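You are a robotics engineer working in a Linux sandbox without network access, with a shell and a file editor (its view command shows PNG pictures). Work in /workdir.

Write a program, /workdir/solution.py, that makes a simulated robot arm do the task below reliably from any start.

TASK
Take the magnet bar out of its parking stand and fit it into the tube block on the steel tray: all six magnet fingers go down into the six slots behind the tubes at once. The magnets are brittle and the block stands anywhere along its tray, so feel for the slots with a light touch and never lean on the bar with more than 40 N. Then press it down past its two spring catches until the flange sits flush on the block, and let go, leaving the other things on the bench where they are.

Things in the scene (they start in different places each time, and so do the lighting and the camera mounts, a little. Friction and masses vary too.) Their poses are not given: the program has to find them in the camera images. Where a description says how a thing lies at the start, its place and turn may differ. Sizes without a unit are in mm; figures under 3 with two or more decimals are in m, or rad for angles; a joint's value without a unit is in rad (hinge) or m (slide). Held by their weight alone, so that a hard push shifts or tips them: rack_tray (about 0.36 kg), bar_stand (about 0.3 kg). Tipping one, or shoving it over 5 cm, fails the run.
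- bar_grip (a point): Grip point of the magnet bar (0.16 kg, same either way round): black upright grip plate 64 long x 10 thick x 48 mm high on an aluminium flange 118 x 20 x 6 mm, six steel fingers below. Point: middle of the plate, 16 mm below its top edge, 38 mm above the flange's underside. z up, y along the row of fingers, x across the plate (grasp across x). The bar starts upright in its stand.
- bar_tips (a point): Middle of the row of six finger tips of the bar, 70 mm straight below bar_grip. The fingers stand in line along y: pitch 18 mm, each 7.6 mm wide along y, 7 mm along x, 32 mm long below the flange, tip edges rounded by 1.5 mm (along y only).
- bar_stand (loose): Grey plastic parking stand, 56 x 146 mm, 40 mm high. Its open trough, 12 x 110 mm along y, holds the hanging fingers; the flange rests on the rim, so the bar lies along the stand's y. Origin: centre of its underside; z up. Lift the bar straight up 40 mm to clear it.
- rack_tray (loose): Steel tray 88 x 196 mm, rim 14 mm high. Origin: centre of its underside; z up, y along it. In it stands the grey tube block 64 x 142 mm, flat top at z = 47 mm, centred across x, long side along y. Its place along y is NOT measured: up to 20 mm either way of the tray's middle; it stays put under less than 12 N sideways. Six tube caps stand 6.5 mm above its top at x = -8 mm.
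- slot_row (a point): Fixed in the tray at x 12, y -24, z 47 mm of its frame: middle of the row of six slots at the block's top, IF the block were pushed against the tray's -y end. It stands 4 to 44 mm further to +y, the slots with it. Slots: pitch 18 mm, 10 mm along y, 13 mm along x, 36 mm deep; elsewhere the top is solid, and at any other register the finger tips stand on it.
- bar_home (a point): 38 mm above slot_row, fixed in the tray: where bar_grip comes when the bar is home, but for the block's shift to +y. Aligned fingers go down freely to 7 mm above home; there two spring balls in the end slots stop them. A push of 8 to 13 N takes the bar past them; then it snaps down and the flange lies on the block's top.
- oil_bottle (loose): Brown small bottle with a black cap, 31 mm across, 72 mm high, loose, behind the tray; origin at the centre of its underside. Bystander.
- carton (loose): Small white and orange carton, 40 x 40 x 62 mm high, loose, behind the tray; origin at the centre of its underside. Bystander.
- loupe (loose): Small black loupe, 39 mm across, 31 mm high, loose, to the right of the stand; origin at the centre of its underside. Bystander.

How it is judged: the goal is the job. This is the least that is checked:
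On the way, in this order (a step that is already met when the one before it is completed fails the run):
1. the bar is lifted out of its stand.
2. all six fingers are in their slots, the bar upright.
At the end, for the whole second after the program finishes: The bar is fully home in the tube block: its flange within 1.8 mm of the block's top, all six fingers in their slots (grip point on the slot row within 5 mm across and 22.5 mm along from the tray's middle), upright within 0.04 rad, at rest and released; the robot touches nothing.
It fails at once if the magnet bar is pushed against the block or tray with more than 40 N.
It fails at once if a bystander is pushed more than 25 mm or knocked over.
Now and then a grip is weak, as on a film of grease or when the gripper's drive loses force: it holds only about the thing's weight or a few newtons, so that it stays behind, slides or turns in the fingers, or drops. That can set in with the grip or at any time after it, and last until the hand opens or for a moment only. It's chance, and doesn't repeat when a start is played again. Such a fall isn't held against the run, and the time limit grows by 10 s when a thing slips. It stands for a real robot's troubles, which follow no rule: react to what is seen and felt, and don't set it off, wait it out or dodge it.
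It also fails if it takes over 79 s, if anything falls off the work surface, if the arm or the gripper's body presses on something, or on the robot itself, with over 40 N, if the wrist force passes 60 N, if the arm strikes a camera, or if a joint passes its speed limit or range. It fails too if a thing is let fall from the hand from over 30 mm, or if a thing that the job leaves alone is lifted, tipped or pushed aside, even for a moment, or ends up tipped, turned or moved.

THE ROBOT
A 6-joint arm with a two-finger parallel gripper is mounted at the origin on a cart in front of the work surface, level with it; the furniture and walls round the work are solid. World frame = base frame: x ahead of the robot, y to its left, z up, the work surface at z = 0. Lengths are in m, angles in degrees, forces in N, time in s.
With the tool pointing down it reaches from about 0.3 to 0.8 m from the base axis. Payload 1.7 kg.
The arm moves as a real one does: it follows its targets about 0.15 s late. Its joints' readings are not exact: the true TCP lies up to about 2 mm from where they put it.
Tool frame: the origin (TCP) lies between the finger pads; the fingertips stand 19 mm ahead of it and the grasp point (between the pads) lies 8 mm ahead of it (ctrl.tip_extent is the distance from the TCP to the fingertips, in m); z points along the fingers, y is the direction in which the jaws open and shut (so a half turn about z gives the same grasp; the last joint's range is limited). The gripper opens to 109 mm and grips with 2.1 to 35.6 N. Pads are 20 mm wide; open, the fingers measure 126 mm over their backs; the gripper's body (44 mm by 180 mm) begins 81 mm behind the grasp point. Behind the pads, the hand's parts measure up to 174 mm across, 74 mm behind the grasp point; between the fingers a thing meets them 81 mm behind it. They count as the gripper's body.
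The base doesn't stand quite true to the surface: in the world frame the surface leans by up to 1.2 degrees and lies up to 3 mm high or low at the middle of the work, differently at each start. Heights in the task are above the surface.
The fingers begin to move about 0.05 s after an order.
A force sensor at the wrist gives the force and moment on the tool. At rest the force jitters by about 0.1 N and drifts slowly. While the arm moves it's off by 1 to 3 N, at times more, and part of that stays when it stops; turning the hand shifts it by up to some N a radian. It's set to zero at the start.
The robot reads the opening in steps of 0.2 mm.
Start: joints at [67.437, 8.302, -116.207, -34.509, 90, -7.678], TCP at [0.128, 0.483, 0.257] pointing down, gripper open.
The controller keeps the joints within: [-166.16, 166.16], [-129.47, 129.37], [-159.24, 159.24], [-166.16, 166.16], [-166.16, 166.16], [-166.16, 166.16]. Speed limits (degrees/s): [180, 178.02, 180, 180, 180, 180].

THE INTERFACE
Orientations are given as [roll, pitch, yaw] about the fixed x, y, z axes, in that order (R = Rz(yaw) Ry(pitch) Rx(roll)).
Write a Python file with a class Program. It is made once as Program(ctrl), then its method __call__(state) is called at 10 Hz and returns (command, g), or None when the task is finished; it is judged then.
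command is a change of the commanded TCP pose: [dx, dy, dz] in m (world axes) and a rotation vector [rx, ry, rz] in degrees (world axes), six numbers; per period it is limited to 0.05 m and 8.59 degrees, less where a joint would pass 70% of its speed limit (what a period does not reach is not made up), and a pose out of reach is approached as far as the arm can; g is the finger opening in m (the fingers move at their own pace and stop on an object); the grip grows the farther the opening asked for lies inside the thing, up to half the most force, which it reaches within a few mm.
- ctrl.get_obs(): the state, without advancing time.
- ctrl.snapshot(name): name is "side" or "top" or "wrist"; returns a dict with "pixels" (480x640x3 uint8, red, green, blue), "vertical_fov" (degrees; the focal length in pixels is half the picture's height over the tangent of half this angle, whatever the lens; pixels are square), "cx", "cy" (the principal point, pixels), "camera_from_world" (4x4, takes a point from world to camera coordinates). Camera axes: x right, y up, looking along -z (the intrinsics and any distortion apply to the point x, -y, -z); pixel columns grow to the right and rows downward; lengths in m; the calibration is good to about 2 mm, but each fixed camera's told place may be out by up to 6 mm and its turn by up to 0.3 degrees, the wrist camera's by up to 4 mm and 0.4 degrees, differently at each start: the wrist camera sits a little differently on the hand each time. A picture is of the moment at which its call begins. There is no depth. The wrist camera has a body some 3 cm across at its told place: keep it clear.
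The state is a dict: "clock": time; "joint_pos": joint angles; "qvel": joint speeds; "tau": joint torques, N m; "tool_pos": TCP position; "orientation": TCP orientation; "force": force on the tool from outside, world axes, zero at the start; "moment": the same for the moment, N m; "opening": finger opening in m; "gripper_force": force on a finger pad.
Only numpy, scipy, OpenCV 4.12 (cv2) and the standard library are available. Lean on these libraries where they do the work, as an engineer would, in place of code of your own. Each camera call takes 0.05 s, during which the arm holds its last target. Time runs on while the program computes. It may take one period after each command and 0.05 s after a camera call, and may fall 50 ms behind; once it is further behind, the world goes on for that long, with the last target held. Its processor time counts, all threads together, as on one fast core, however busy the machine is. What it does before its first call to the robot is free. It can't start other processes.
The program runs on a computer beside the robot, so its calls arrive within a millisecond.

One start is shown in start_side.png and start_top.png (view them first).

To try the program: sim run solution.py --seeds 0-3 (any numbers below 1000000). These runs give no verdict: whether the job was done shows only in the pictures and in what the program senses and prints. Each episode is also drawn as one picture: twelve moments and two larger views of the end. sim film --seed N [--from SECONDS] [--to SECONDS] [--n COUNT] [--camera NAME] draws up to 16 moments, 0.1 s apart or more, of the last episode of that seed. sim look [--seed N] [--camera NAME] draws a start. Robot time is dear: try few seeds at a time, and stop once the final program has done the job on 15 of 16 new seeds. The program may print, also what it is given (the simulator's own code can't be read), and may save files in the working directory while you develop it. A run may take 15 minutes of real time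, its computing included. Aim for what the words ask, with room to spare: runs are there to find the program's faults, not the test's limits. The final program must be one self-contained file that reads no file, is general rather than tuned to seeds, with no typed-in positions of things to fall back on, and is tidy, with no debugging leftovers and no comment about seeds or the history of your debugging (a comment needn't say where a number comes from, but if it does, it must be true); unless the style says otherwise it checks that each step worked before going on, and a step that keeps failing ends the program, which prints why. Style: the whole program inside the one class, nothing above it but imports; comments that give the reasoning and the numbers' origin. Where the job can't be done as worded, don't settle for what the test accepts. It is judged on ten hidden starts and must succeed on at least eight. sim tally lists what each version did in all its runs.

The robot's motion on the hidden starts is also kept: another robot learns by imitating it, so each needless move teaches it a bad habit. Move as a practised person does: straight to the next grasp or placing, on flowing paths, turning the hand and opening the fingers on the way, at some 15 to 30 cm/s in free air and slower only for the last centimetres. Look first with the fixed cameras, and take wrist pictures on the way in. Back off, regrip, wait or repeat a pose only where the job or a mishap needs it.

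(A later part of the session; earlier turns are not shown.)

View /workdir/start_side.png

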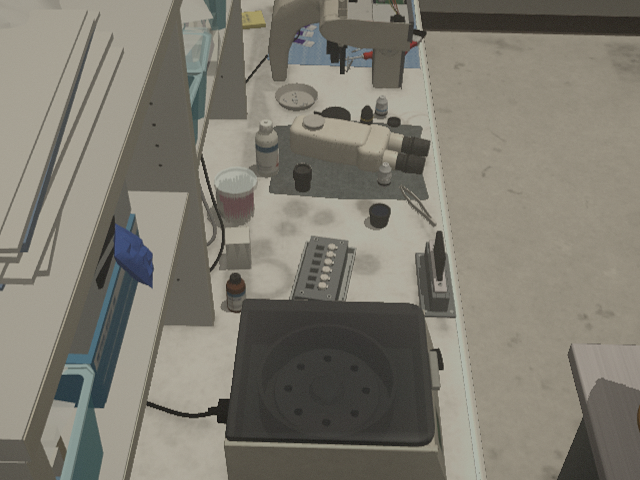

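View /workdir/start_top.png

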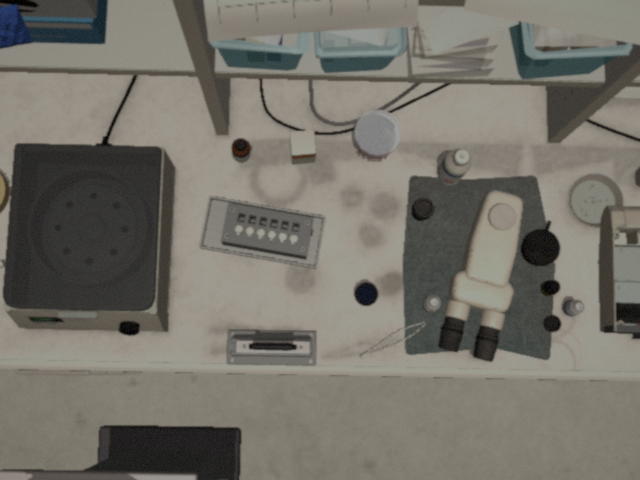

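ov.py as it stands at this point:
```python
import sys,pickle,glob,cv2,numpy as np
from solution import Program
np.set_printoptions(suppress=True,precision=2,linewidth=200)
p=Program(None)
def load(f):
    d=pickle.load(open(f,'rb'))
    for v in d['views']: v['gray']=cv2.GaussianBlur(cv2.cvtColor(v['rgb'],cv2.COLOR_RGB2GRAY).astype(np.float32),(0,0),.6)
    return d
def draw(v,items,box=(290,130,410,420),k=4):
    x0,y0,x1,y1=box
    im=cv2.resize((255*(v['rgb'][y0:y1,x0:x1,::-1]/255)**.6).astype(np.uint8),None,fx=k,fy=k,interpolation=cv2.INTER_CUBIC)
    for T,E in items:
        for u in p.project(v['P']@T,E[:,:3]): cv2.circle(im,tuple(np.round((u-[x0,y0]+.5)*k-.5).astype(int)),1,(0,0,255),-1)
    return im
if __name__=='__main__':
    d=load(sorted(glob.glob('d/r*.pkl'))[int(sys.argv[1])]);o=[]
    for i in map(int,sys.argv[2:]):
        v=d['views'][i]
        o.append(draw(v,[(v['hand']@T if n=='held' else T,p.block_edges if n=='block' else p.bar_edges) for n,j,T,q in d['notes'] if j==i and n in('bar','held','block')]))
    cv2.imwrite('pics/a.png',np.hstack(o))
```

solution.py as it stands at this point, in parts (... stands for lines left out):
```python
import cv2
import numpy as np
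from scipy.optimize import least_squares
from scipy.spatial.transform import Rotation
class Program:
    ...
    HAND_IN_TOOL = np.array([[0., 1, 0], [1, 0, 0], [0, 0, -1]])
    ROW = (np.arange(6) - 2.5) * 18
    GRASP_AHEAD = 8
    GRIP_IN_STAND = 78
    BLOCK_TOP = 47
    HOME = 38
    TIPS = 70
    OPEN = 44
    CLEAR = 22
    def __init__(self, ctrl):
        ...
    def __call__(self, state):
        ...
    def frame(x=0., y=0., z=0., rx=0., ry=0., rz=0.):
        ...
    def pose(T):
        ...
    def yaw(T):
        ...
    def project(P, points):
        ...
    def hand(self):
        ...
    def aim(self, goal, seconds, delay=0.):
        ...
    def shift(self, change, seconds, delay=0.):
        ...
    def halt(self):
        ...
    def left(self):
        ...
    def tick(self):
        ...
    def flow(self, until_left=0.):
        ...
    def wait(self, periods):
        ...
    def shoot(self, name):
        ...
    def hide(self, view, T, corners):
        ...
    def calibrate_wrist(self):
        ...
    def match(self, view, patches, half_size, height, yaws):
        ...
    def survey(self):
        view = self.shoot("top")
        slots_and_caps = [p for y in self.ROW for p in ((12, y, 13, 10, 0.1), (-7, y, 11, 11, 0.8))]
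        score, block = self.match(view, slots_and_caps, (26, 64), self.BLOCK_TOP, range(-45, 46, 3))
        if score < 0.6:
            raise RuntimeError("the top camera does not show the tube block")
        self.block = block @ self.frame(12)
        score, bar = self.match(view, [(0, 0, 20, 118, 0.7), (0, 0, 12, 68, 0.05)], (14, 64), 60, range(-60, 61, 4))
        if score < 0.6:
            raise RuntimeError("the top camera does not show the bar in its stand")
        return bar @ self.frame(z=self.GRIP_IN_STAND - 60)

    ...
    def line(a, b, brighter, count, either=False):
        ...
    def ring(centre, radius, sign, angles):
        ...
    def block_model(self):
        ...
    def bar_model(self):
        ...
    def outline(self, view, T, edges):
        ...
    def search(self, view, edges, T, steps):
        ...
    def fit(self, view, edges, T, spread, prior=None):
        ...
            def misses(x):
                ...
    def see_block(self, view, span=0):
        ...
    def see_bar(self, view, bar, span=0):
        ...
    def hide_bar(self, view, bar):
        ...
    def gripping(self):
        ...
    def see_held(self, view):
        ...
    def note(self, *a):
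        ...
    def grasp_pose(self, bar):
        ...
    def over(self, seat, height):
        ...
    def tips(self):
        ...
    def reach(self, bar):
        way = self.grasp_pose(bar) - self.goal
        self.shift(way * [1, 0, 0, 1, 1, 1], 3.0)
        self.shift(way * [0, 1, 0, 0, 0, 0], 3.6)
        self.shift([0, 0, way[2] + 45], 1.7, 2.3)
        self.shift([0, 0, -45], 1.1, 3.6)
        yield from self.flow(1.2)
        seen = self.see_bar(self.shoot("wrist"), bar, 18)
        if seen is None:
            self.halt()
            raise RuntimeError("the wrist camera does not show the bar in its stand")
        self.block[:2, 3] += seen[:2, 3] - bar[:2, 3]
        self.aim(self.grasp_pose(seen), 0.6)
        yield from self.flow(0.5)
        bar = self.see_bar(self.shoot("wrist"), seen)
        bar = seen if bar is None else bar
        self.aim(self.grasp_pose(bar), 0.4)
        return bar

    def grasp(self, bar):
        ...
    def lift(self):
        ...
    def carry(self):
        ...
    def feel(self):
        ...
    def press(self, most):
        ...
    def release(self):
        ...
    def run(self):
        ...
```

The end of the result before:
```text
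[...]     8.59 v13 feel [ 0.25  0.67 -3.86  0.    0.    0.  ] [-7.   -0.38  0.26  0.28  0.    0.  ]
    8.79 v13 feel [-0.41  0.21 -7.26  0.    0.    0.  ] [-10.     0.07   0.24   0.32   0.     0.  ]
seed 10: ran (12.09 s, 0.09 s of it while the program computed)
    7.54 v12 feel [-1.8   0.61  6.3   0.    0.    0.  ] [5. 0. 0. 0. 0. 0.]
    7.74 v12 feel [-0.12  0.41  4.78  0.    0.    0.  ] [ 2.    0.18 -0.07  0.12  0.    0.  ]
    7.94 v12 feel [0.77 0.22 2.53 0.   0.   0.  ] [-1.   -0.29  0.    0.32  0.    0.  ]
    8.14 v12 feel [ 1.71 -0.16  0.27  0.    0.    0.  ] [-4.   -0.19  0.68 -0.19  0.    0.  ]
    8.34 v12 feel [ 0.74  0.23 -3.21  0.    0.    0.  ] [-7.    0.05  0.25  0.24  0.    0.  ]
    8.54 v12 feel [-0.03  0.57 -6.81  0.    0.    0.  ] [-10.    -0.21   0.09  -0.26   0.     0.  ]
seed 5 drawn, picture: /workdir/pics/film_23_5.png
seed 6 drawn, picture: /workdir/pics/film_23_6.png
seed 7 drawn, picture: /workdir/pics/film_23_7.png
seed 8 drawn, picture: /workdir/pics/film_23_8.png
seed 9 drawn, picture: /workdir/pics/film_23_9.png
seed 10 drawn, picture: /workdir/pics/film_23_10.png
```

```bash
cd /workdir; ls d/r* | cat -n | tail -6; python3 ov.py -2 12 14; cp pics/a.png pics/1.png; python3 ov.py -1 15 16;  python3 -c "
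import cv2,numpy as np
cv2.imwrite('pics/b.png',np.hstack([cv2.imread('pics/1.png'),cv2.imread('pics/a.png')]))"; grep -A70 '^seed 9: ran' o.txt | grep -E 'press|held' | tail -24; sim film --seed 9 --from 5 --to 12 --n 12 --camera side
```

View /workdir/pics/b.png

```text
     5	d/r1799213683019413419.pkl
     6	d/r1799213684137878149.pkl
     7	d/r1799213685268512118.pkl
     8	d/r1799213692651077568.pkl
     9	d/r1799213695599813567.pkl
    10	d/r1799213703455230216.pkl
    7.39 v11 held [ 0.35  0.68 -8.19 -1.49  0.31 -0.15] 0.84
    7.64 v12 held [ 0.37  0.55 -8.36 -1.62  0.35 -0.08] 0.87
    7.79 v13 held [ 0.31  0.71 -8.14 -1.49  0.29 -0.12] 0.9
    8.84 v14 held [ 0.33  0.67 -8.25 -1.52  0.34 -0.1 ] 0.9
    8.84 v14 press [-0.36  0.06 -8.19  0.    0.    0.  ] [0.28 0.19 0.09]
    8.94 v14 press [-0.37 -0.14 -9.46  0.    0.    0.  ] [ 0.14  0.19 -0.1 ]
    9.04 v14 press [ -0.12  -0.4  -11.75   0.     0.     0.  ] [-0.17 -0.43 -0.25]
    9.14 v14 press [ -0.35  -0.26 -15.82   0.     0.     0.  ] [-0.26  0.22  0.44]
    9.24 v14 press [ -0.65  -0.09 -20.09   0.     0.     0.  ] [ 0.22 -0.05  0.11]
    9.34 v14 press [ -0.77  -0.08 -23.02   0.     0.     0.  ] [-0.15  0.3  -0.34]
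    9.44 v14 press [ -0.56  -0.27 -24.77   0.     0.     0.  ] [-0.17 -0.24 -0.21]
    9.54 v14 press [ -0.13  -0.84 -25.99   0.     0.     0.  ] [-0.31 -1.    2.7 ]
    9.64 v14 press [  0.51  -1.28 -26.99   0.     0.     0.  ] [-0.78  0.83  6.34]
    9.74 v14 press [  0.21  -0.97 -29.22   0.     0.     0.  ] [1.06 0.9  2.44]
    9.84 v14 press [ -1.21  -0.1  -32.75   0.     0.     0.  ] [-0.28 -1.47  4.73]
    9.94 v14 press [ -0.19  -0.98 -32.89   0.     0.     0.  ] [-2.64  1.59 11.85]
    10.04 v14 press [  0.58  -1.52 -32.96   0.     0.     0.  ] [-4.29  4.25 16.88]
    10.09 v15 held [ 0.14  1.16 -7.39 -1.8   0.5   0.09] 0.79
    10.09 v15 pressed [  0.46  -1.67 -31.72   0.     0.     0.  ] [-5.11  5.43 18.9 ]
    5.44 v4 held [ 0.09 -0.15 -8.82 -0.4   0.25  0.16] 0.94
    5.89 v5 held [ 0.16 -0.12 -8.8  -0.43  0.38  0.14] 0.87
    6.14 v6 held [ 0.14 -0.1  -8.79 -0.47  0.33  0.08] 0.84
    6.39 v7 held [ 0.17 -0.1  -8.79 -0.49  0.3   0.06] 0.84
    6.64 v8 held [ 0.14 -0.01 -8.68 -0.46  0.33  0.08] 0.81
picture: /workdir/pics/part_0_9.png
```

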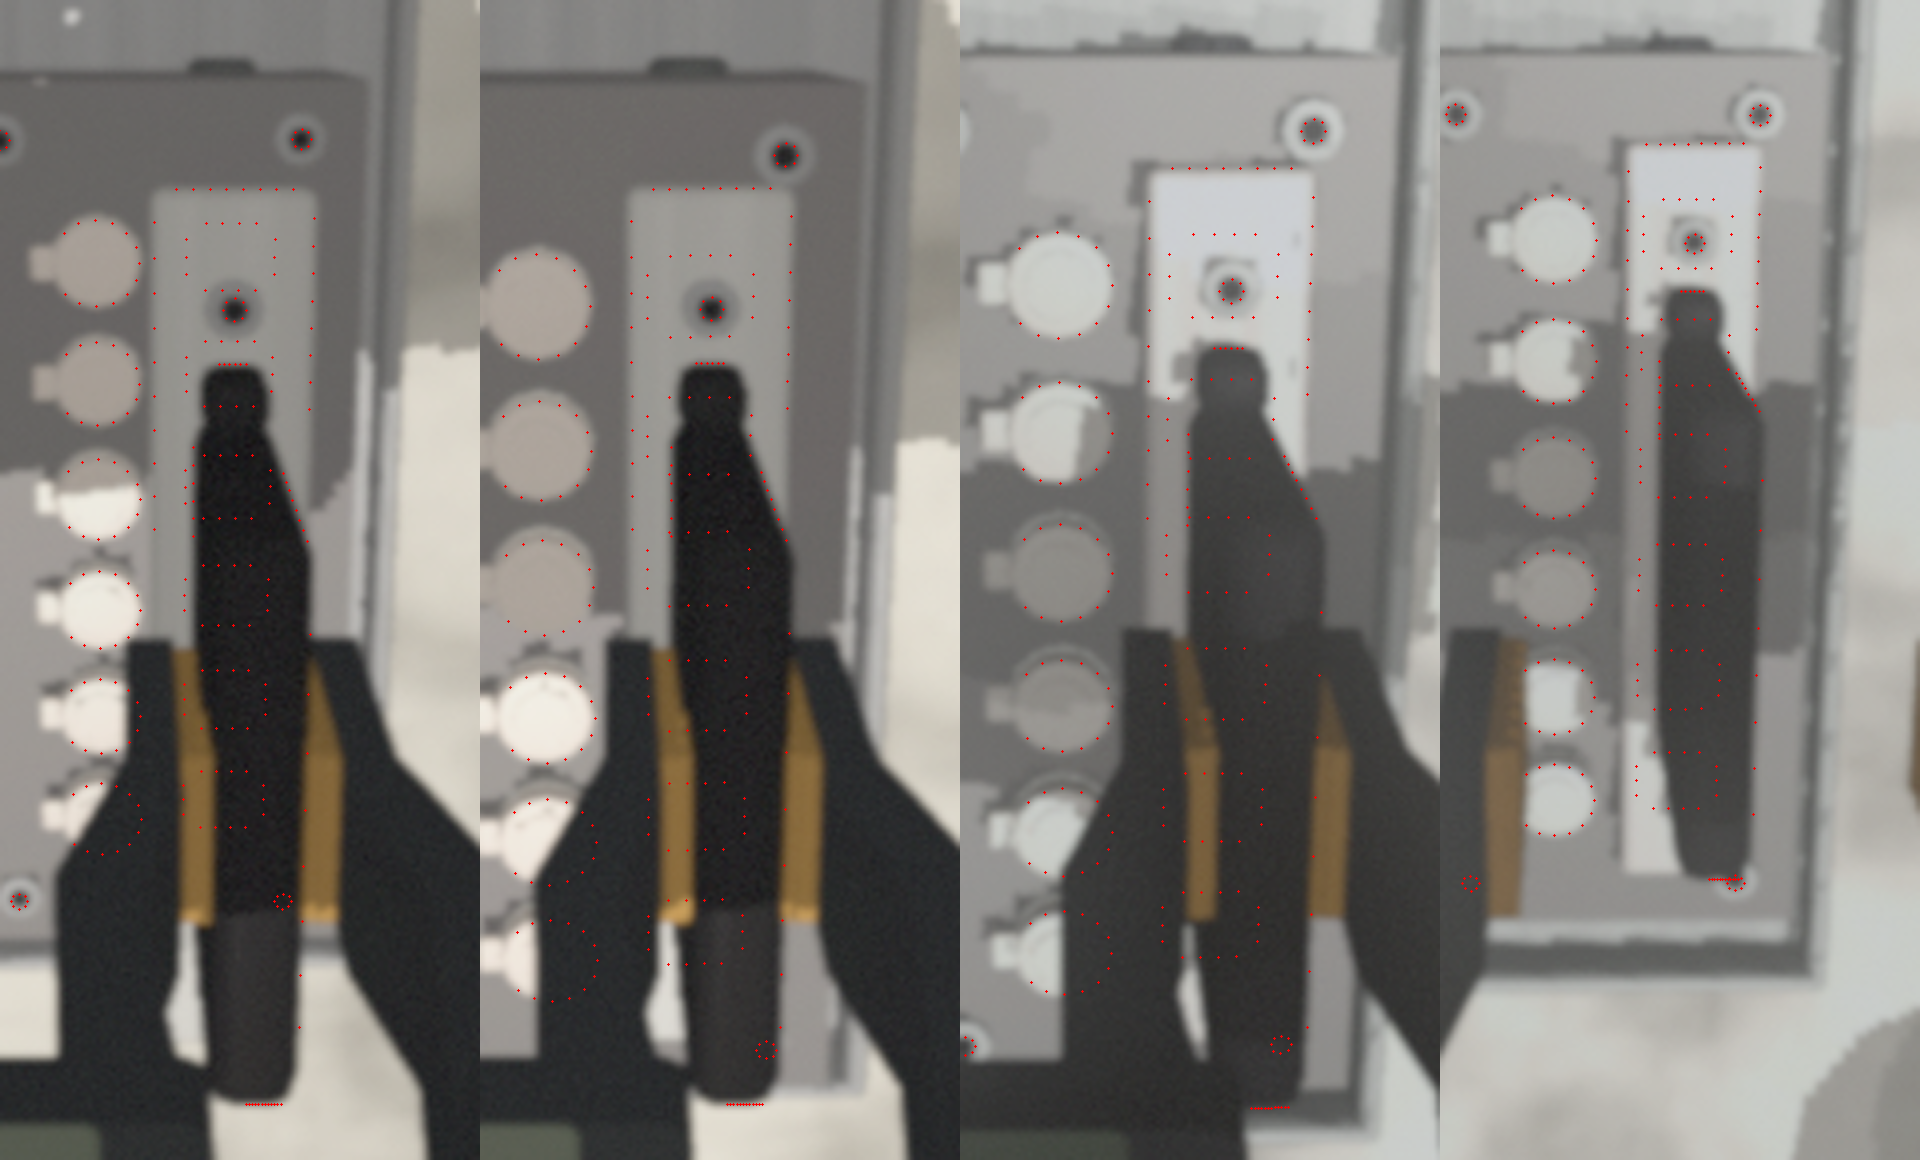

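```bash
cd /workdir; cat > solution.py <<'E'
import cv2
import numpy as np
from scipy.optimize import least_squares
from scipy.spatial.transform import Rotation


class Program:
    """Moves the magnet bar from its stand into the tube block and presses it home.

    The top camera finds bar and block roughly. On the way in, the wrist camera fits their edges;
    as it sees the held bar and the block in one picture, the errors of arm and camera cancel.
    The slots are then felt for with a few newtons, and the bar is pressed past its catches.

    Lengths are in mm and angles in degrees, except at the robot's interface. A frame is a 4x4
    matrix, a pose is [x, y, z, roll, pitch, yaw]. The frames used:
      bar    at bar_grip, with the task's axes;
      hand   at the TCP, with the axes of a bar held upright (y towards the wrist camera);
      block  on the block's top, in the middle of the slot row;
      stand  on the stand's rim, in the middle of the trough.
    The job is a generator that yields one command a period.
    """

    # From the task's description.
    ROW = (np.arange(6) - 2.5) * 18  # y of the six fingers, slots and caps
    BLOCK_TOP = 47
    STAND_TOP = 40
    FLANGE = 38                      # bar_grip above the flange's underside
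    TIPS = 70                        # bar_grip above the bar's finger tips
    SUNK = FLANGE - TIPS             # height of the tips when the flange lies on stand or block
    GRASP_AHEAD = 8                  # grasp point ahead of the TCP
    HAND_IN_TOOL = np.array([[0., 1, 0], [1, 0, 0], [0, 0, -1]])

    # Choices.
    OPEN = 44       # 17 mm each side of the plate: more than the top camera's error
    ABOVE = 45      # rise from the grasp that puts the fingertips 18 mm over the plate
    CLEAR = 22      # bar tips over the block in the carry: the 6.5 mm caps plus room for a slip
    HOVER = 5       # bar tips over the block where the slow descent begins
    TOUCH = 3.5     # N while feeling: the friction from it does not drag the tray along
    PRESS = 15      # N: more than the catches' 13, far from the magnets' 40
    GOOD = 0.6      # share of a model's visible edge points that must be found in the picture
    TRIES = 5       # grasps before giving up

    def __init__(self, ctrl):
        cv2.setNumThreads(1)
        self.ctrl = ctrl
        self.block_edges = self.block_model()
        self.bar_edges = self.bar_model()
        self.mount = np.eye(4)               # correction of the wrist camera's told place
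        self.stand = self.block = None       # frames in the world
        self.gripped = self.held = None      # the bar in the hand: as it was taken, and now
        self.no_load = None                  # force reading with the bar hanging free
        self.sent = self.goal = None         # hand pose commanded so far, and after all strokes
        self.strokes = []
        self.time = self.clock = 0.
        self.jaws = self.OPEN
        self.state = None
        self.job = self.run()

    def __call__(self, state):
        self.state = state
        try:
            return next(self.job, None)
        except RuntimeError as why:
            print(f"Stopped: {why}.")
            return None

    # ------------------------------------------------------------------ the job

    def run(self):
        self.sent = self.goal = self.pose(self.hand())
        self.calibrate_wrist()
        bar = yield from self.reach(self.survey())
        for attempt in range(self.TRIES):
            going = yield from self.grasp(bar)
            if not self.sits_in(self.block, bar):
                for step in (self.lift, self.carry, self.feel):
                    going = going and (yield from step())
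            # A repeated press is a little harder, in case the catches are what failed.
            going = going and (yield from self.press(self.PRESS + 2 * attempt))
            # Opening the hand also ends a weak grip, so every mishap leads to a fresh grasp.
            bar = yield from self.let_go(leave=going)
            if going and self.is_home(bar):
                print("The bar is home.")
                return
            print("The bar slipped or is not home: taking it again.")
            self.aim(self.grasp_pose(bar), 0.3 + np.linalg.norm(self.grasp_pose(bar)[:3] - self.goal[:3]) / 120)
        raise RuntimeError(f"the bar is not home after {self.TRIES} grasps")

    def reach(self, rough):
        """One sweep from the start down to the bar, corrected twice by the wrist camera."""
        way = self.grasp_pose(rough) - self.goal
        # x leads y, so that the path bows round the base, inside the 0.3 m of which the arm
        # cannot reach. The hand sinks late, when past the centrifuge, and ends straight down.
        self.shift(way * [1, 0, 0, 1, 1, 1], 3.0)
        self.shift([0, way[1]], 3.6)
        self.shift([0, 0, way[2] + self.ABOVE], 1.7, delay=2.3)
        self.shift([0, 0, -self.ABOVE], 1.1, delay=3.6)
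        yield from self.flow(until_left=1.2)
        # The top camera errs by up to 6 mm plus 0.3 degrees over 1.4 m.
        bar, quality = self.see_bar(self.shoot("wrist"), rough, span=18)
        if quality < self.GOOD:
            raise RuntimeError("the wrist camera does not show the bar in its stand")
        self.block[:2, 3] += bar[:2, 3] - rough[:2, 3]  # that error is much the same at the block
        self.aim(self.grasp_pose(bar), 0.6)
        yield from self.flow(until_left=0.5)
        closer, quality = self.see_bar(self.shoot("wrist"), bar)
        if quality >= self.GOOD:
            bar = closer
            self.aim(self.grasp_pose(bar), 0.4)
        self.stand = bar @ self.frame(z=-self.FLANGE)
        return bar

    def grasp(self, bar):
        """Closes on the plate; true if it is held firmly."""
        yield from self.flow()
        yield from self.tick()  # the arm is 0.15 s behind
        self.jaws = 0
        for _ in range(8):
            yield from self.tick()
            if self.gripping_firmly():
                break
        # The pads centre and square the plate; the rest of its pose stays as it was seen.
        _, y, z, roll, _, _ = self.pose(np.linalg.inv(self.hand()) @ bar)
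        self.gripped = self.held = self.frame(0, y, z, roll)
        holding = self.gripping_firmly() and self.see_held(self.shoot("wrist"))
        self.gripped = self.held
        return holding

    def lift(self):
        """Straight up out of the stand. A bar that slips is set back while it is over the trough."""
        taken = self.held
        self.shift([0, 0, self.over(self.block, self.CLEAR)[2] - self.goal[2]], 0.7)
        for left in (0.3, 0.05):
            yield from self.flow(until_left=left)
            holding = self.see_held(self.shoot("wrist"))
            _, _, drop, turn, _, _ = self.pose(self.held) - self.pose(taken)
            if not (holding and self.gripping_firmly() and drop > -3 and abs(turn) < 3):
                yield from self.set_back()
                return False
        return True

    def set_back(self):
        """Lowers a slipping bar until it rests in the stand again, so that it is not let fall."""
        self.halt()
        self.aim(self.over(self.stand, self.tips(self.stand)[2]), 0.3)
        no_load = self.state["force"][2]
        for _ in range(25):
            yield from self.tick()
            if not self.gripping():
                break
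            self.see_held(self.shoot("wrist"))
            height = self.tips(self.stand)[2]
            if height < self.SUNK + 3 or self.state["force"][2] - no_load > 7:
                break
            if not self.strokes:
                self.aim(self.over(self.stand, max(height - 10, self.SUNK)), 0.1)

    def carry(self):
        """Over the caps and down towards the slots, watching bar and block on the way."""
        above = self.over(self.block, self.CLEAR)
        seconds = 0.55 + np.linalg.norm(above[:2] - self.goal[:2]) / 280
        self.aim(above, seconds)
        self.shift([0, 0, self.HOVER - self.CLEAR], 0.6, delay=seconds - 0.25)
        end, seen = self.time + seconds + 0.3, False
        while self.time < end - 0.05:
            yield from self.wait(1 if end - self.time < 0.2 else 2)
            view = self.shoot("wrist")
            if not self.gripping():
                return False
            self.see_held(view)
            seen = self.see_block(view, span=0 if seen else 12) or seen
            self.aim(self.over(self.block, self.HOVER), 0.3)
        if not seen:
            print("The wrist camera does not show the block: going by touch.")
        return True

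    def feel(self):
        """Lowers the tips with a light touch; should they land on the top, slides them to the slots."""
        # Mostly along y, where the slots leave 1.2 mm each way against 3 mm along x; short of
        # half the 18 mm pitch, so that the fingers cannot find their neighbours' slots.
        route = np.array([(0, 0), (0, 3.5), (0, -3.5), (3, -5), (3, 5), (-3, 5), (-3, -5), (0, -7), (0, 7)])
        length = np.r_[0, np.cumsum(np.linalg.norm(np.diff(route, axis=0), axis=1))]
        height, trim, slid = self.HOVER, np.zeros(2), 0.
        self.no_load = self.state["force"].copy()
        for period in range(200):
            tips = self.tips(self.block)
            self.note("feel", self.frame(*tips), np.r_[height, self.state["force"] - self.no_load, slid])
            if tips[2] > 3 and not slid:
                self.no_load += (self.state["force"] - self.no_load) / 2
            push = self.state["force"][2] - self.no_load[2]
            if tips[2] < -6 or (slid and period % 5 == 0):
                # The hand also sinks when the bar stands on the top and slides in a weak grip.
                view = self.shoot("wrist")
                if not self.gripping():
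                    return False
                self.see_held(view)
                self.see_block(view)
                if self.tips(self.block)[2] < -5:
                    return True
                height += self.tips(self.block)[2] - tips[2]
            if push > 2:
                slid += 0.6
                if slid > length[-1]:
                    break
            elif tips[2] < 6 and not slid:
                trim = np.clip(trim - 0.15 * tips[:2], -1.5, 1.5)  # the joints stick short of their targets
            # The arm gives about 1 mm per 4 N, so this closes half the gap in force each period.
            height -= np.clip(0.13 * (self.TOUCH - push), -1, 0.5) if push > 1.5 or slid else 1.5
            aside = trim + [np.interp(slid, length, c) for c in route.T]
            self.aim(self.over(self.block @ self.frame(*aside), height), 0.1)
            yield from self.tick()
        raise RuntimeError("the bar's fingers do not find their slots")

    def press(self, most):
        """Down to the catches and through them; true if the bar stops the hand at home."""
        for _ in range(60):
            force = self.state["force"] - self.no_load
            to_go = self.tips(self.block)[2] - self.SUNK
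            self.note("press", self.frame(*self.tips(self.block)), force)
            if force[2] > most or to_go < -4:  # below home, the pads are sliding down the plate
                return abs(to_go) < 4
            # Briskly while the lagging arm is well above the catches, then easing off with the force.
            down = 4 if to_go > 19 and force[2] < 3 else np.clip(0.11 * (most + 4 - force[2]), 0.5, 2)
            give = 0.1 * (force[:2] - np.clip(force[:2], -1, 1))  # yield sideways rather than drag the tray
            self.shift(np.r_[give, 0] - down * self.block[:3, 2], 0.1)
            yield from self.tick()
        return False

    def let_go(self, leave):
        """Unloads the arm, opens, rises clear if it is to leave, and returns where the bar is."""
        self.halt()
        self.shift([0, 0, self.hand()[2, 3] - self.goal[2]], 0.2)
        yield from self.tick()
        self.jaws = self.OPEN
        yield from self.wait(2)
        if leave:
            self.shift([0, 0, self.ABOVE], 0.6)
        yield from self.flow()
        yield from self.tick()
        view = self.shoot("wrist")
        # On its own the bar rests in the stand, or in the slots: home, or 7 mm higher on the catches.
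        seats = [self.stand @ self.frame(z=self.FLANGE), self.block @ self.frame(z=self.FLANGE + 3)]
        seats.sort(key=lambda seat: np.linalg.norm((seat - view["hand"])[:2, 3]))
        bar, quality = self.see_bar(view, seats[0], span=6)
        if quality < self.GOOD:
            self.shoot("top"), self.shoot("side")
            raise RuntimeError("the bar has fallen")
        self.hide_bar(view, bar)
        self.see_block(view)
        self.note("end", np.linalg.inv(self.block) @ bar, 0)
        self.no_load = self.state["force"].copy()
        return bar

    def sits_in(self, seat, bar):
        x, y, z = (np.linalg.inv(seat) @ bar)[:3, 3]
        return abs(x) < 5 and abs(y) < 5 and z < self.TIPS - 5

    def is_home(self, bar):
        """A bar in the slots is either home or 7 mm higher; the picture tells them apart."""
        return self.sits_in(self.block, bar) and (np.linalg.inv(self.block) @ bar)[2, 3] < self.FLANGE + 3.5

    def gripping(self):
        return 0.007 < self.state["opening"] < 0.013  # the plate is 10 mm thick

    def gripping_firmly(self):
        return self.gripping() and self.state["gripper_force"] > 9  # half of the 17.8 N asked for

    # ------------------------------------------------------------------ geometry

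    @staticmethod
    def frame(x=0., y=0., z=0., roll=0., pitch=0., yaw=0.):
        T = np.eye(4)
        T[:3, :3] = Rotation.from_euler("xyz", (roll, pitch, yaw), degrees=True).as_matrix()
        T[:3, 3] = x, y, z
        return T

    @staticmethod
    def pose(T):
        return np.r_[T[:3, 3], Rotation.from_matrix(T[:3, :3]).as_euler("xyz", degrees=True)]

    @staticmethod
    def project(P, points):
        h = np.asarray(points, float) @ np.swapaxes(P[..., :3], -1, -2) + P[..., None, :, 3]
        return h[..., :2] / h[..., 2:]

    def hand(self):
        T = self.frame(*(1000 * self.state["tool_pos"]), *self.state["orientation"])
        T[:3, :3] = T[:3, :3] @ self.HAND_IN_TOOL
        return T

    def tips(self, seat):
        """Where the held bar's tips are in the frame of stand or block."""
        return (np.linalg.inv(seat) @ self.hand() @ self.held @ [0, 0, -self.TIPS, 1])[:3]

    def grasp_pose(self, bar):
        """The hand upright on the plate, turned no further than the last joint allows."""
        here, (x, y, z, _, _, yaw) = self.pose(self.hand()), self.pose(bar)
        # Pointing down, that joint takes up the base's swing less the hand's turn.
        swing = np.degrees(np.arctan2(y, x) - np.arctan2(here[1], here[0]))
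        furthest = here[5] + self.state["joint_pos"][5] + swing + 163  # 3 degrees short of its stop
        return np.array([x, y, z + self.GRASP_AHEAD, 0, 0, min(yaw, furthest)])

    def over(self, seat, height):
        """The hand's pose that holds the bar upright with its tips at a height over a seat."""
        _, _, _, roll, _, yaw = self.pose(self.held)
        # A small roll in the hand is only the lean of the surface, which the block shares.
        hand = self.frame(roll=-roll if abs(roll) > 1.5 else 0, yaw=self.pose(seat)[5] - yaw)
        hand[:3, 3] = (seat @ [0, 0, height, 1] - hand @ self.held @ [0, 0, -self.TIPS, 1])[:3]
        return self.pose(hand)

    # ------------------------------------------------------------------ motion
    # A move is a sum of smooth strokes that may overlap, so corners are rounded and a correction
    # blends into the move under way.

    def aim(self, goal, seconds, delay=0.):
        self.strokes.append((self.time + delay, seconds, goal - self.goal))
        self.goal = goal

    def shift(self, change, seconds, delay=0.):
        self.aim(self.goal + np.pad(change, (0, 6 - len(change))), seconds, delay)

    def halt(self):
        self.strokes, self.goal = [], self.sent

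    def tick(self):
        """Yields one period's command."""
        self.time += np.clip(self.state["clock"] - self.clock, 0.1, 0.15)  # a picture adds 0.05 s
        self.clock = self.state["clock"]
        self.strokes = [s for s in self.strokes if s[0] + s[1] > self.time + 1e-6]
        step = self.goal - self.sent
        for start, seconds, change in self.strokes:
            u = max(self.time - start, 0) / seconds
            step = step - change * (1 - u * u * (3 - 2 * u))
        # Stay inside a period's limits of 50 mm and 8.59 degrees: what they cut off would be lost.
        step /= max(1, np.linalg.norm(step[:3]) / 48, np.linalg.norm(step[3:]) / 8)
        before, after = (Rotation.from_euler("xyz", p[3:], degrees=True) for p in (self.sent, self.sent + step))
        self.sent = self.sent + step
        yield np.r_[step[:3] / 1000, (after * before.inv()).as_rotvec(degrees=True)], self.jaws / 1000

    def flow(self, until_left=0.):
        """Moves on until the strokes have only so many seconds left."""
        while any(start + seconds - self.time > until_left + 1e-6 for start, seconds, _ in self.strokes):
            yield from self.tick()

    def wait(self, periods):
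        for _ in range(periods):
            yield from self.tick()

    # ------------------------------------------------------------------ pictures

    def shoot(self, name):
        """A picture, its projection from the world (P), and a mask of what the hand hides."""
        self.state = self.ctrl.get_obs()
        shot, hand = self.ctrl.snapshot(name), self.hand()
        gray = cv2.cvtColor(shot["pixels"], cv2.COLOR_RGB2GRAY).astype(np.float32)
        f = gray.shape[0] / 2 / np.tan(np.radians(shot["vertical_fov"]) / 2)
        K = np.array([[f, 0, shot["cx"]], [0, f, shot["cy"]], [0, 0, 1]]) @ np.diag([1, -1, -1])
        view = dict(rgb=shot["pixels"], gray=cv2.GaussianBlur(gray, (0, 0), 0.6), hand=hand,
                    P=K @ (shot["camera_from_world"][:3] * [1, 1, 1, 1000]), hidden=np.zeros(gray.shape, np.uint8))
        if name == "wrist":
            view["P"] = view["P"] @ hand @ self.mount @ np.linalg.inv(hand)
            # Outlines of the fingers, their carriages and the body, read off wrist pictures
            # and laid in the plane of the fingertips.
            w = 500 * self.state["opening"]
            finger = np.array([(w + 1, 12), (w + 13, 12), (w + 60, -50), (w + 8, -50), (w + 1, -10)])
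            boxes = [[(left, top), (right, top), (left, -130), (right, -130)]
                     for left, right, top in ((-200, 3 - w, -48), (w + 15, 200, -48), (-200, 200, -68))]
            for outline in (finger, finger * [-1, 1], *boxes):
                self.hide(view, hand, [(x, y, -1000 * self.ctrl.tip_extent) for x, y in outline])
        self.state = self.ctrl.get_obs()
        return view

    def hide(self, view, T, corners):
        outline = cv2.convexHull(self.project(view["P"] @ T, corners).astype(np.int32))
        cv2.fillConvexPoly(view["hidden"], outline, 1)

    def hide_bar(self, view, bar):
        """Masks flange and plate, with a margin, before the block is looked for behind them."""
        self.hide(view, bar, [(x, y, -32) for x in (-11, 11) for y in (-60, 60)])
        self.hide(view, bar, [(x, y, z) for x in (-6, 6) for y in (-33, 33) for z in (-32, 17)])

    def calibrate_wrist(self):
        """Corrects the wrist camera's told place, out by up to 4 mm, by the two orange pads."""
        view = self.shoot("wrist")
        P, w = view["P"] @ view["hand"], 500 * self.state["opening"] + 1.5
        pads = [(-w, 0, -3), (w, 0, -3)]  # the middles of their outlines, from wrist pictures
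        cast = np.median(view["rgb"][::8, ::8], axis=(0, 1))  # the colour of the light
        seen = []
        for u, v in self.project(P, pads).astype(int):
            patch = view["rgb"][v - 55:v + 55, u - 40:u + 40] / cast
            warmth = cv2.GaussianBlur(patch[..., 0] - patch[..., 2], (0, 0), 0.8)
            pad = warmth > 0.08 * patch.sum(axis=2) + 0.02
            if pad.sum() < 300:
                return
            rows, cols = np.nonzero(pad & (warmth > np.percentile(warmth[pad], 30) / 2))
            seen.append((cols.mean() + u - 40, rows.mean() + v - 55))
        offset = least_squares(lambda x: (self.project(P, pads + x) - seen).ravel(), np.zeros(3)).x
        if abs(offset).max() < 8:  # more would be a misreading, and the told place is then kept
            self.mount = self.frame(*offset)

    def survey(self):
        """Rough frames from the top camera: sets the block's and returns the bar's."""
        view = self.shoot("top")
        # Dark slots and white caps with their tabs; the slots lie behind, away from the robot.
        slots_and_caps = [p for y in self.ROW for p in ((12, y, 13, 10, 0.1), (-7, y, 11, 11, 0.8))]
        score, block = self.match(view, slots_and_caps, (26, 64), self.BLOCK_TOP, range(-45, 46, 3))
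        if score < 0.6:
            raise RuntimeError("the top camera does not show the tube block")
        self.block = block @ self.frame(x=12)
        # A black plate on a bright flange, matched at a height between the two.
        score, bar = self.match(view, [(0, 0, 20, 118, 0.7), (0, 0, 12, 68, 0.05)], (14, 64), 60, range(-60, 61, 4))
        if score < 0.6:
            raise RuntimeError("the top camera does not show the bar in its stand")
        return bar @ self.frame(z=self.STAND_TOP + self.FLANGE - 60)

    def match(self, view, patches, half_size, height, yaws):
        """Best correlation, and its frame, of a plan of patches (x, y, size x, size y, shade) on grey."""
        cell, n = 2., 280  # a 560 mm square round the middle of the picture, about a pixel a cell
        gx, gy = np.meshgrid(*(np.arange(-h, h + 1, cell) for h in half_size))
        template = np.full(gx.shape, 0.4, np.float32)
        for x, y, size_x, size_y, shade in patches:
            cover_x = np.clip((size_x / 2 - abs(gx - x)) / cell + 0.5, 0, 1)
            cover_y = np.clip((size_y / 2 - abs(gy - y)) / cell + 0.5, 0, 1)
            template += cover_x * cover_y * (shade - template)
        middle = np.linalg.solve(view["P"] @ self.frame(z=height)[:, [0, 1, 3]], [320, 240, 1])
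        best = (-1, None)
        for yaw in yaws:
            corner = self.frame(*(middle[:2] / middle[2]), height, yaw=yaw) @ self.frame(-cell * n / 2, -cell * n / 2)
            plan = cv2.warpPerspective(view["gray"], view["P"] @ corner[:, [0, 1, 3]] * [cell, cell, 1], (n, n),
                                       flags=cv2.WARP_INVERSE_MAP | cv2.INTER_LINEAR, borderMode=cv2.BORDER_REPLICATE)
            _, score, _, at = cv2.minMaxLoc(cv2.matchTemplate(plan, template, cv2.TM_CCOEFF_NORMED))
            if score > best[0]:
                best = score, corner @ self.frame(*(cell * np.array(at) + half_size))
        return best

    def see_block(self, view, span=0):
        """Updates the block's frame, after a search within span if it is known only roughly."""
        guess = self.block
        if span:
            near = np.arange(-span, span + 1, 2)
            guess = self.search(view, self.block_edges[::3], guess, (near, near, 0, 0, 0, (-2, 0, 2)))
        level = self.frame(*guess[:2, 3], self.BLOCK_TOP, yaw=self.pose(guess)[5])
        block, quality = self.fit(view, self.block_edges, guess, (10, 10, 4, 0.5, 0.5, 5), level)
        self.note("block", block, quality)
        if quality >= self.GOOD:
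            self.block = block
        return quality >= self.GOOD

    def see_bar(self, view, bar, span=0):
        """Frame and quality of fit of a bar that stands upright near a guess."""
        bar = self.frame(*bar[:3, 3], yaw=self.pose(bar)[5])
        if span:
            near = np.arange(-span, span + 1, 1.5)
            bar = self.search(view, self.bar_edges[::2], bar, (near, near, (-4, 4), 0, 0, (-3, 0, 3)))
        near = np.arange(-3, 4)
        bar = self.search(view, self.bar_edges, bar, (near, near, np.arange(-10, 11, 2), 0, 0, (-2, 0, 2)))
        bar, quality = self.fit(view, self.bar_edges, bar, (10, 10, 5, 0.3, 0.3, 5))
        self.note("bar", bar, quality)
        return bar, quality

    def see_held(self, view):
        """Updates the bar's frame in the hand; false if it is not seen there."""
        if not self.gripping():
            return False
        hand, inverse = view["hand"], np.linalg.inv(view["hand"])
        bar, quality = self.fit(view, self.bar_edges, hand @ self.held, (1, 1.5, 1.5, 0.25, 0.2, 0.4), hand @ self.gripped)
        swung = abs((inverse @ bar - self.gripped)[1, 3]) > 1
        if quality < 0.75 or swung:
            # Between the pads it can slide along y and z and turn about x. Unless it has clearly
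            # moved, a slip must explain the picture much better: shadows alone spoil some edges.
            x, y, _, roll, _, _ = self.pose(self.held)
            steps = (0, np.arange(-12, 13, 1.5), np.arange(-28, 21, 2), np.arange(-18, 19, 3), 0, 0)
            guess = self.search(view, self.bar_edges[::2], hand @ self.frame(x, y, -self.GRASP_AHEAD, roll), steps)
            slipped, better = self.fit(view, self.bar_edges, guess, (0.3, 5, 5, 5, 0.2, 0.3))
            self.note("slid", inverse @ slipped, better)
            if better > max(quality + (0 if swung else 0.2), 0.5):
                bar, quality, self.gripped = slipped, better, inverse @ slipped
        self.note("held", inverse @ bar, quality)
        if quality > 0.5:
            self.held = inverse @ bar
        self.hide_bar(view, hand @ self.held)
        return quality > 0.5

    def note(self, *a):
        pass

    # ------------------------------------------------------------------ edge models
    # A model is a table of edge points: place (3), direction of the edge (3), direction to its
    # brighter side (3), and a flag for edges where either side may be the brighter.

    @staticmethod
    def line(a, b, brighter, count, either=False):
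        a, b = np.array(a, float), np.array(b, float)
        points = a + (np.arange(count)[:, None] + 0.5) / count * (b - a)
        return np.hstack([points, np.tile(np.r_[(b - a) / np.linalg.norm(b - a), brighter, either], (count, 1))])

    @staticmethod
    def ring(centre, radius, outside_brighter, angles):
        c, s = np.cos(np.radians(angles)), np.sin(np.radians(angles))
        out = np.c_[c, s, 0 * c]
        return np.c_[centre + radius * out, -s, c, 0 * c, out if outside_brighter else -out, 0 * c]

    def block_model(self):
        """Slots, caps (less their tabs) and screw sockets; sizes not in the task are from wrist pictures."""
        parts = []
        for y in self.ROW:
            for s in (-1, 1):
                parts.append(self.line((s * 6.6, y - 4, 0), (s * 6.6, y + 4, 0), (s, 0, 0), 3))
                parts.append(self.line((-5, y + s * 5.1, 0), (5, y + s * 5.1, 0), (0, s, 0), 4))
            parts.append(self.ring((-20, y, 6.5), 6.35, False, np.arange(-135, 136, 22.5)))
        parts += [self.ring((x, y, 2.5), 1.4, True, np.arange(0, 360, 45)) for x in (-34, 10) for y in (-62.5, 62.5)]
        return np.vstack(parts)

    def bar_model(self):
        """The edges seen from above the bar's +y end; fitted to wrist pictures, as they are rounded."""
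        return np.vstack([
            self.line((-9.6, 14, -32), (-9.6, 57, -32), (1, 0, 0), 10, either=True),   # flange: sides, end
            self.line((9.6, 30, -32), (9.6, 57, -32), (-1, 0, 0), 8, either=True),
            self.line((-8, 58.7, -32), (8, 58.7, -32), (0, -1, 0), 8, either=True),
            self.ring((0, 44.6, -29.5), 1.4, True, np.arange(0, 360, 45)),             # screw socket
            self.line((-2, 37.4, -32), (2, 37.4, -32), (0, 1, 0), 6),                  # plate: foot
            self.line((-4.7, 14, -32), (-4.7, 28, -32), (-1, 0, 0), 6),
            self.line((4.9, 28, -18), (4.9, 28, 10), (1, 0, 0), 8),                    # near upright edge
            self.line((4.6, -26, 15), (4.6, 24, 15), (1, 0, 0), 8),                    # top
            self.line((-1, -31.4, 16), (3, -31.4, 16), (0, -1, 0), 12)])               # far end: gives the height

    def outline(self, view, T, edges):
        """The edge points' pixels, their normals towards the brighter side, and which are in sight."""
        at, along, brighter = (self.project(view["P"] @ T, edges[:, :3] + d) for d in (0, edges[:, 3:6], edges[:, 6:9]))
        normal = (along - at)[:, ::-1] * [1, -1]
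        normal *= (np.sign(np.sum(normal * (brighter - at), axis=1)) / np.linalg.norm(normal, axis=1))[:, None]
        shown = cv2.remap(view["hidden"], np.float32(at[None]), None, cv2.INTER_NEAREST, borderValue=1)[0] == 0
        return at, normal, shown

    def search(self, view, edges, T, steps):
        """The frame, on a grid of poses relative to T, with the most contrast across the model's edges."""
        grid = np.stack(np.meshgrid(*steps), axis=-1).reshape(-1, 6)
        moves = np.tile(np.eye(4), (len(grid), 1, 1))
        moves[:, :3, :3] = Rotation.from_euler("xyz", grid[:, 3:], degrees=True).as_matrix()
        moves[:, :3, 3] = grid[:, :3]
        _, normal, _ = self.outline(view, T, edges)
        at = self.project(view["P"] @ T @ moves, edges[:, :3])
        soft = np.log(cv2.GaussianBlur(view["gray"], (0, 0), 1.) + 10)  # ratios are the same in shadow
        soft[view["hidden"] > 0] = np.nan
        bright, dark = (cv2.remap(soft, np.float32(at + s * normal), None, cv2.INTER_LINEAR, borderValue=np.nan)
                        for s in (1.5, -1.5))
        rise = np.nan_to_num(np.tanh((bright - dark) / 0.4))
        return T @ moves[np.where(edges[:, 9] > 0, abs(rise) / 2, rise).sum(axis=1).argmax()]

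    def fit(self, view, edges, T, spread, prior=None):
        """Pulls a model from T onto the picture's edges, its pose held to a prior by the given spread.

        Returns the frame and the share of the visible points that lie within 0.8 pixels of an edge.
        """
        prior = T if prior is None else prior
        x, P, rows = self.pose(np.linalg.inv(prior) @ T), view["P"] @ prior, np.arange(len(edges))
        for reach in (4, 2.5, 1.5):  # pixels searched across each edge
            at, normal, shown = self.outline(view, prior @ self.frame(*x), edges)
            across = np.arange(-reach - 1, reach + 1.1, 0.5)
            profile = cv2.remap(view["gray"], np.float32(at[:, None] + across[:, None] * normal[:, None]), None, cv2.INTER_CUBIC)
            slope = profile[:, 2:] - profile[:, :-2]
            slope = np.where(edges[:, 9:] > 0, abs(slope), slope)
            # Take the peak of slope that is strongest for its brightness and nearest; a parabola refines it.
            peak = (slope[:, 1:-1] >= slope[:, :-2]) & (slope[:, 1:-1] >= slope[:, 2:])
            merit = peak * slope[:, 1:-1] / (profile[:, 2:-2] + 10) * np.exp(-(across[2:-2] / reach) ** 2)
            i = merit.argmax(axis=1) + 1
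            a, b, c = slope[rows, i - 1], slope[rows, i], slope[rows, i + 1]
            found = shown & (merit.max(axis=1) > 0.015) & (b > 1.5)  # above the pixel noise
            if found.sum() < 10:
                return T, 0.
            offset = across[i + 1] + 0.25 * (a - c) / np.minimum(a - 2 * b + c, -1e-6)
            seen = (at + offset[:, None] * normal)[found]

            def misses(pose):
                return np.sum((self.project(P @ self.frame(*pose), edges[found, :3]) - seen) * normal[found], axis=1)

            for _ in range(2):  # reweighted, so that stray edges count for little
                weight = 1 / np.hypot(1, misses(x) / (reach / 4))
                x = x + least_squares(lambda dx: np.r_[weight * misses(x + dx), 0.6 * (x + dx) / spread],
                                      np.zeros(6), method="lm", ftol=1e-3).x
        return prior @ self.frame(*x), np.sum(abs(misses(x)) < 0.8) / max(shown.sum(), len(edges) / 5)
E
cat > mk.sh <<'E'
#!/bin/bash
# usage: mk.sh out "python run on (s,st,r) each period; may change r"
cat solution.py devtail.py > $1
cat >> $1 <<X
Base2=Program
class Program(Base2):
    t0=None; off=False
    def __call__(s,st):
        r=super().__call__(st)
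        if r is None: return r
        if s.t0 is None and st['gripper_force']>1: s.t0=st['clock']
        if s.t0 is not None and s.jaws>0: s.off=True
        t=-1 if s.t0 is None or s.off else st['clock']-s.t0
        g=r[1]
        $2
        return r[0],g
X
E
chmod +x mk.sh
cat > sh.sh <<'E'
grep -v -E ' (feel|press) |drawn' $1 | awk '!/ (held|block) / || $NF<0.7'
E
./mk.sh a.py "if 0.2<t: g=0.0104"; ./mk.sh b.py "if 2.0<t: g=0.0096"; ./mk.sh c1.py "if 1.4<t<1.8: g=0.013"
sim run a.py --seeds 11-11 >oa.txt; sim run b.py --seeds 12-12 > ob.txt; sim run c1.py --seeds 13-13 >oc.txt; cat oa.txt ob.txt | grep -v ' block'; bash sh.sh oc.txt
```

```text
seed 11: ran (14.72 s, 0.17 s of it while the program computed)
  peaks (forces smoothed over 0.04 s; joint_speed as a share of its limit): {'wrist_N': 19.65, 'joint_speed': 0.46}
  printed:
    3.74 v2 bar [ 399.7  -338.32   69.78    0.07   -0.27   16.02] 1.0
    4.39 v3 bar [ 399.29 -337.37   70.35    0.04   -0.23   16.03] 1.0
    5.44 v4 held [ 0.31 -0.07 -7.26 -0.01  0.03  0.02] 0.99
    5.89 v5 slid [  0.69  -0.51 -32.04   1.34  -0.15  -0.51] 0.99
    5.89 v5 held [  0.69  -0.51 -32.04   1.34  -0.15  -0.51] 0.99
    6.04 v6 slid [ -0.21   4.45 -42.2   -1.14   0.23   0.42] 0.73
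    6.04 v6 held [ -0.21   4.45 -42.2   -1.14   0.23   0.42] 0.73
    6.19 v7 slid [ -0.41   3.54 -42.32   0.65   0.     0.1 ] 0.77
    6.19 v7 held [ -0.54   4.25 -41.3   -1.04   0.     0.03] 0.74
    6.34 v8 slid [ -0.48   3.3  -36.09   0.33  -0.19  -0.35] 0.78
    6.34 v8 held [ -0.3    3.43 -41.18  -1.01  -0.15  -0.55] 0.96
    6.79 v9 bar [ 397.61 -333.4    71.55    0.03   -0.23   15.58] 0.99
    6.79 v9 end [-158.68  -23.22   26.     -0.61   -0.4    26.63] 0
    The bar slipped or is not home: taking it again.
    7.94 v10 held [ 0.2   0.04 -8.66 -0.02 -0.02 -0.05] 0.99
    8.39 v11 held [ 0.11  0.18 -7.73 -0.01 -0.04 -0.15] 0.84
    8.64 v12 held [ 0.2   0.04 -8.49 -0.   -0.09 -0.14] 0.96
    8.89 v13 held [ 0.25  0.13 -8.25 -0.04  0.03  0.04] 0.84
    9.14 v14 held [ 0.16  0.31 -8.43  0.02 -0.13 -0.03] 0.88
    9.39 v15 held [ 0.16  0.16 -8.59  0.01 -0.1  -0.18] 0.8
    9.64 v16 held [ 0.21  0.06 -8.75 -0.01 -0.08 -0.14] 0.93
    9.89 v17 held [ 0.18  0.14 -8.63 -0.01 -0.08 -0.07] 1.0
    10.04 v18 held [ 0.15  0.18 -8.52 -0.01 -0.05 -0.06] 0.99
    10.04 v18 feel [-0.37  1.81 10.43  0.    0.    0.  ] [5. 0. 0. 0. 0.]
    10.14 v18 feel [1.21 1.03 8.78 0.   0.   0.  ] [ 3.5   0.47 -0.22  0.09  0.  ]
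    10.24 v18 feel [2.52 0.59 7.64 0.   0.   0.  ] [ 2.    0.62 -0.41  0.25  0.  ]
    10.34 v18 feel [1.76 0.93 5.07 0.   0.   0.  ] [ 0.5  -0.28  0.01 -0.63  0.  ]
    10.44 v18 feel [1.09 1.36 2.69 0.   0.   0.  ] [-1.   -0.39  0.29 -0.03  0.  ]
    10.54 v18 feel [0.74 1.53 0.87 0.   0.   0.  ] [-2.5   0.24 -0.16 -0.46  0.  ]
    10.64 v18 feel [ 0.44  1.42 -0.78  0.    0.    0.  ] [-4.   -0.36 -0.07  0.07  0.  ]
    10.74 v18 feel [ 0.05  0.76 -2.39  0.    0.    0.  ] [-5.5   0.01 -0.33 -0.39  0.  ]
    10.84 v18 feel [-0.25  0.19 -3.99  0.    0.    0.  ] [-7.   -0.22 -0.15 -0.42  0.  ]
    10.94 v18 feel [-0.39 -0.15 -5.54  0.    0.    0.  ] [-8.5  -0.06 -0.34 -0.24  0.  ]
    11.04 v18 feel [-0.44 -0.29 -7.08  0.    0.    0.  ] [-10.    -0.15  -0.3    0.46   0.  ]
    11.09 v19 held [ 0.16  0.16 -8.5  -0.02 -0.04 -0.04] 0.99
    11.09 v19 press [-0.24 -0.41 -8.67  0.    0.    0.  ] [-0.38 -0.61  0.01]
    11.19 v19 press [ -0.15  -0.44 -10.     0.     0.     0.  ] [-0.43  0.    0.  ]
    11.29 v19 press [  0.14  -0.45 -12.39   0.     0.     0.  ] [0.34 0.12 0.05]
    11.39 v19 press [ -0.07  -0.36 -16.43   0.     0.     0.  ] [-0.59 -0.27 -0.01]
    11.49 v19 press [ -0.35  -0.19 -20.68   0.     0.     0.  ] [-0.38 -0.32 -0.3 ]
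    11.59 v19 press [ -0.46  -0.1  -23.62   0.     0.     0.  ] [-0.49 -0.12 -0.65]
    11.69 v19 press [ -0.11  -0.22 -25.29   0.     0.     0.  ] [-0.02  1.34  1.9 ]
    11.79 v19 press [  0.87  -0.39 -26.08   0.     0.     0.  ] [0.58 3.21 5.39]
    11.89 v19 press [  1.17  -0.62 -27.62   0.     0.     0.  ] [0.06 1.09 4.8 ]
    11.99 v19 press [ -0.14  -0.03 -30.93   0.     0.     0.  ] [ 0.84  0.91 -1.37]
    12.09 v19 press [ -0.07  -0.24 -32.77   0.     0.     0.  ] [-1.08  1.14  6.95]
    12.19 v19 press [  1.02  -0.66 -32.9    0.     0.     0.  ] [-3.2   4.15 14.98]
    12.29 v19 press [  2.01  -1.09 -32.96   0.     0.     0.  ] [-4.06  5.57 19.74]
    13.34 v20 bar [ 559.35 -342.63   80.39    0.1    -0.41  -12.52] 0.96
    13.34 v20 end [ 1.4  -0.08 36.71  0.52 -0.41 -0.76] 0
    The bar is home.
    d/r1799213931322447199.pkl mount [ 0.35 -2.84 -0.05  0.    0.    0.  ]
seed 11 drawn, picture: /workdir/pics/film_24_11.png
1 run
seed 12: ran (12.36 s, 0.21 s of it while the program computed)
  peaks (forces smoothed over 0.04 s; joint_speed as a share of its limit): {'wrist_N': 17.14, 'joint_speed': 0.38}
  printed:
    3.74 v2 bar [ 409.26 -233.55   72.95    0.01   -0.18   10.49] 1.0
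    4.39 v3 bar [ 409.37 -233.1    73.8    -0.04   -0.07   10.66] 1.0
    5.44 v4 held [ 0.33  0.43 -8.58 -0.18  0.09  0.12] 0.96
    5.89 v5 held [ 0.28  0.54 -8.22 -0.24  0.16  0.05] 0.99
    6.14 v6 held [ 0.32  0.53 -8.25 -0.26  0.17  0.1 ] 0.99
    6.39 v7 held [ 0.44  0.5  -8.34 -0.28  0.19  0.33] 0.76
    6.64 v8 slid [ 0.28  1.07 -8.26 -2.69 -0.02 -0.05] 0.74
    6.64 v8 held [ 0.39  0.52 -8.5  -0.27  0.16  0.08] 0.74
    6.94 v9 held [ 0.39  0.47 -8.58 -0.28  0.17 -0.05] 0.78
    7.19 v10 held [ 0.36  0.49 -8.51 -0.27  0.18  0.09] 0.93
    7.44 v11 held [ 0.34  0.46 -8.57 -0.25  0.16 -0.02] 0.99
    7.69 v12 held [ 0.3   0.48 -8.51 -0.26  0.17  0.03] 0.97
    7.69 v12 feel [-1.08  1.04  6.98  0.    0.    0.  ] [5. 0. 0. 0. 0.]
    7.79 v12 feel [-0.25  0.71  5.94  0.    0.    0.  ] [ 3.5  -0.03  0.44  0.13  0.  ]
    7.89 v12 feel [0.56 0.36 5.47 0.   0.   0.  ] [ 2.    0.02 -0.2  -0.    0.  ]
    7.99 v12 feel [1.1  0.14 4.52 0.   0.   0.  ] [ 0.5  -0.25  0.04  0.16  0.  ]
    8.09 v12 feel [ 1.58 -0.05  3.33  0.    0.    0.  ] [-1.   -0.32  0.07 -0.08  0.  ]
    8.19 v12 feel [1.27 0.08 1.58 0.   0.   0.  ] [-2.5   0.35  0.24 -0.29  0.  ]
    8.29 v12 feel [ 0.47  0.41 -0.54  0.    0.    0.  ] [-4.    0.08 -0.3  -0.12  0.  ]
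    8.39 v12 feel [ 0.05  0.61 -2.29  0.    0.    0.  ] [-5.5   0.4  -0.28 -0.14  0.  ]
    8.49 v12 feel [-0.14  0.7  -3.88  0.    0.    0.  ] [-7.    0.38  0.32 -0.33  0.  ]
    8.59 v12 feel [-0.26  0.74 -5.47  0.    0.    0.  ] [-8.5   0.1   0.03 -0.41  0.  ]
    8.69 v12 feel [-0.29  0.76 -7.04  0.    0.    0.  ] [-10.     0.05   0.17  -0.05   0.  ]
    8.74 v13 held [ 0.31  0.47 -8.53 -0.26  0.17  0.03] 1.0
    8.74 v13 press [-0.34  0.69 -7.82  0.    0.    0.  ] [ 0.35  0.4  -0.04]
    8.84 v13 press [-0.28  0.69 -9.19  0.    0.    0.  ] [-0.17  0.19  0.11]
    8.94 v13 press [ -0.01   0.57 -11.57   0.     0.     0.  ] [-0.01 -0.4   0.47]
    9.04 v13 press [ -0.25   0.7  -15.64   0.     0.     0.  ] [0.53 0.22 0.54]
    9.14 v13 press [ -0.54   0.84 -19.86   0.     0.     0.  ] [ 0.59 -0.1  -0.37]
    9.24 v13 press [ -0.7    0.79 -22.82   0.     0.     0.  ] [ 0.15 -0.19 -0.09]
    9.34 v13 press [ -0.55   0.28 -24.56   0.     0.     0.  ] [0.11 0.06 0.11]
    9.44 v13 press [ -0.35   0.09 -26.22   0.     0.     0.  ] [-0.25  1.21  2.35]
    9.54 v13 press [  0.51  -0.16 -27.19   0.     0.     0.  ] [-0.06  1.5   5.53]
    9.64 v13 press [  0.69  -0.2  -28.84   0.     0.     0.  ] [1.25 1.01 3.49]
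    9.74 v13 press [ -1.11   0.49 -32.51   0.     0.     0.  ] [ 1.14 -0.03 -2.73]
    9.84 v13 press [ -0.15  -0.   -33.16   0.     0.     0.  ] [-2.89  2.59 10.75]
    9.94 v13 press [  0.93  -0.41 -33.24   0.     0.     0.  ] [-4.43  4.38 16.48]
    10.99 v14 bar [ 586.65 -273.1    83.63    0.06   -0.31   -8.71] 0.97
    10.99 v14 end [ 0.83 -0.23 36.21  0.39 -0.37 -0.73] 0
    The bar is home.
    d/r1799213944320927856.pkl mount [-1.33  1.28  3.56  0.    0.    0.  ]
seed 12 drawn, picture: /workdir/pics/film_25_12.png
1 run
seed 13: ran (9.28 s, 0.13 s of it while the program computed)
  peaks (forces smoothed over 0.04 s; joint_speed as a share of its limit): {'wrist_N': 2.8, 'joint_speed': 0.4}
  printed:
    3.73 v2 bar [ 366.97 -270.64   77.92   -0.01    0.27    5.29] 1.0
    4.38 v3 bar [ 366.82 -270.6    78.8    -0.04    0.25    5.5 ] 0.96
    7.13 v10 slid [  0.24   5.96 -32.5  -19.58  -0.1   -0.12] 0.39
    7.13 v10 held [-0.26 -0.55 -9.27 -0.16  0.02 -0.16] 0.09
    7.13 v10 block [ 530.86 -281.42   45.89   -0.02   -0.06   -5.7 ] 0.62
    7.88 v12 bar [ 527.14 -283.92   88.71    0.03   -0.04   -5.3 ] 0.41
    Stopped: the bar has fallen.
    d/r1799213958148037796.pkl mount [1.1  0.1  2.73 0.   0.   0.  ]
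1 run
```

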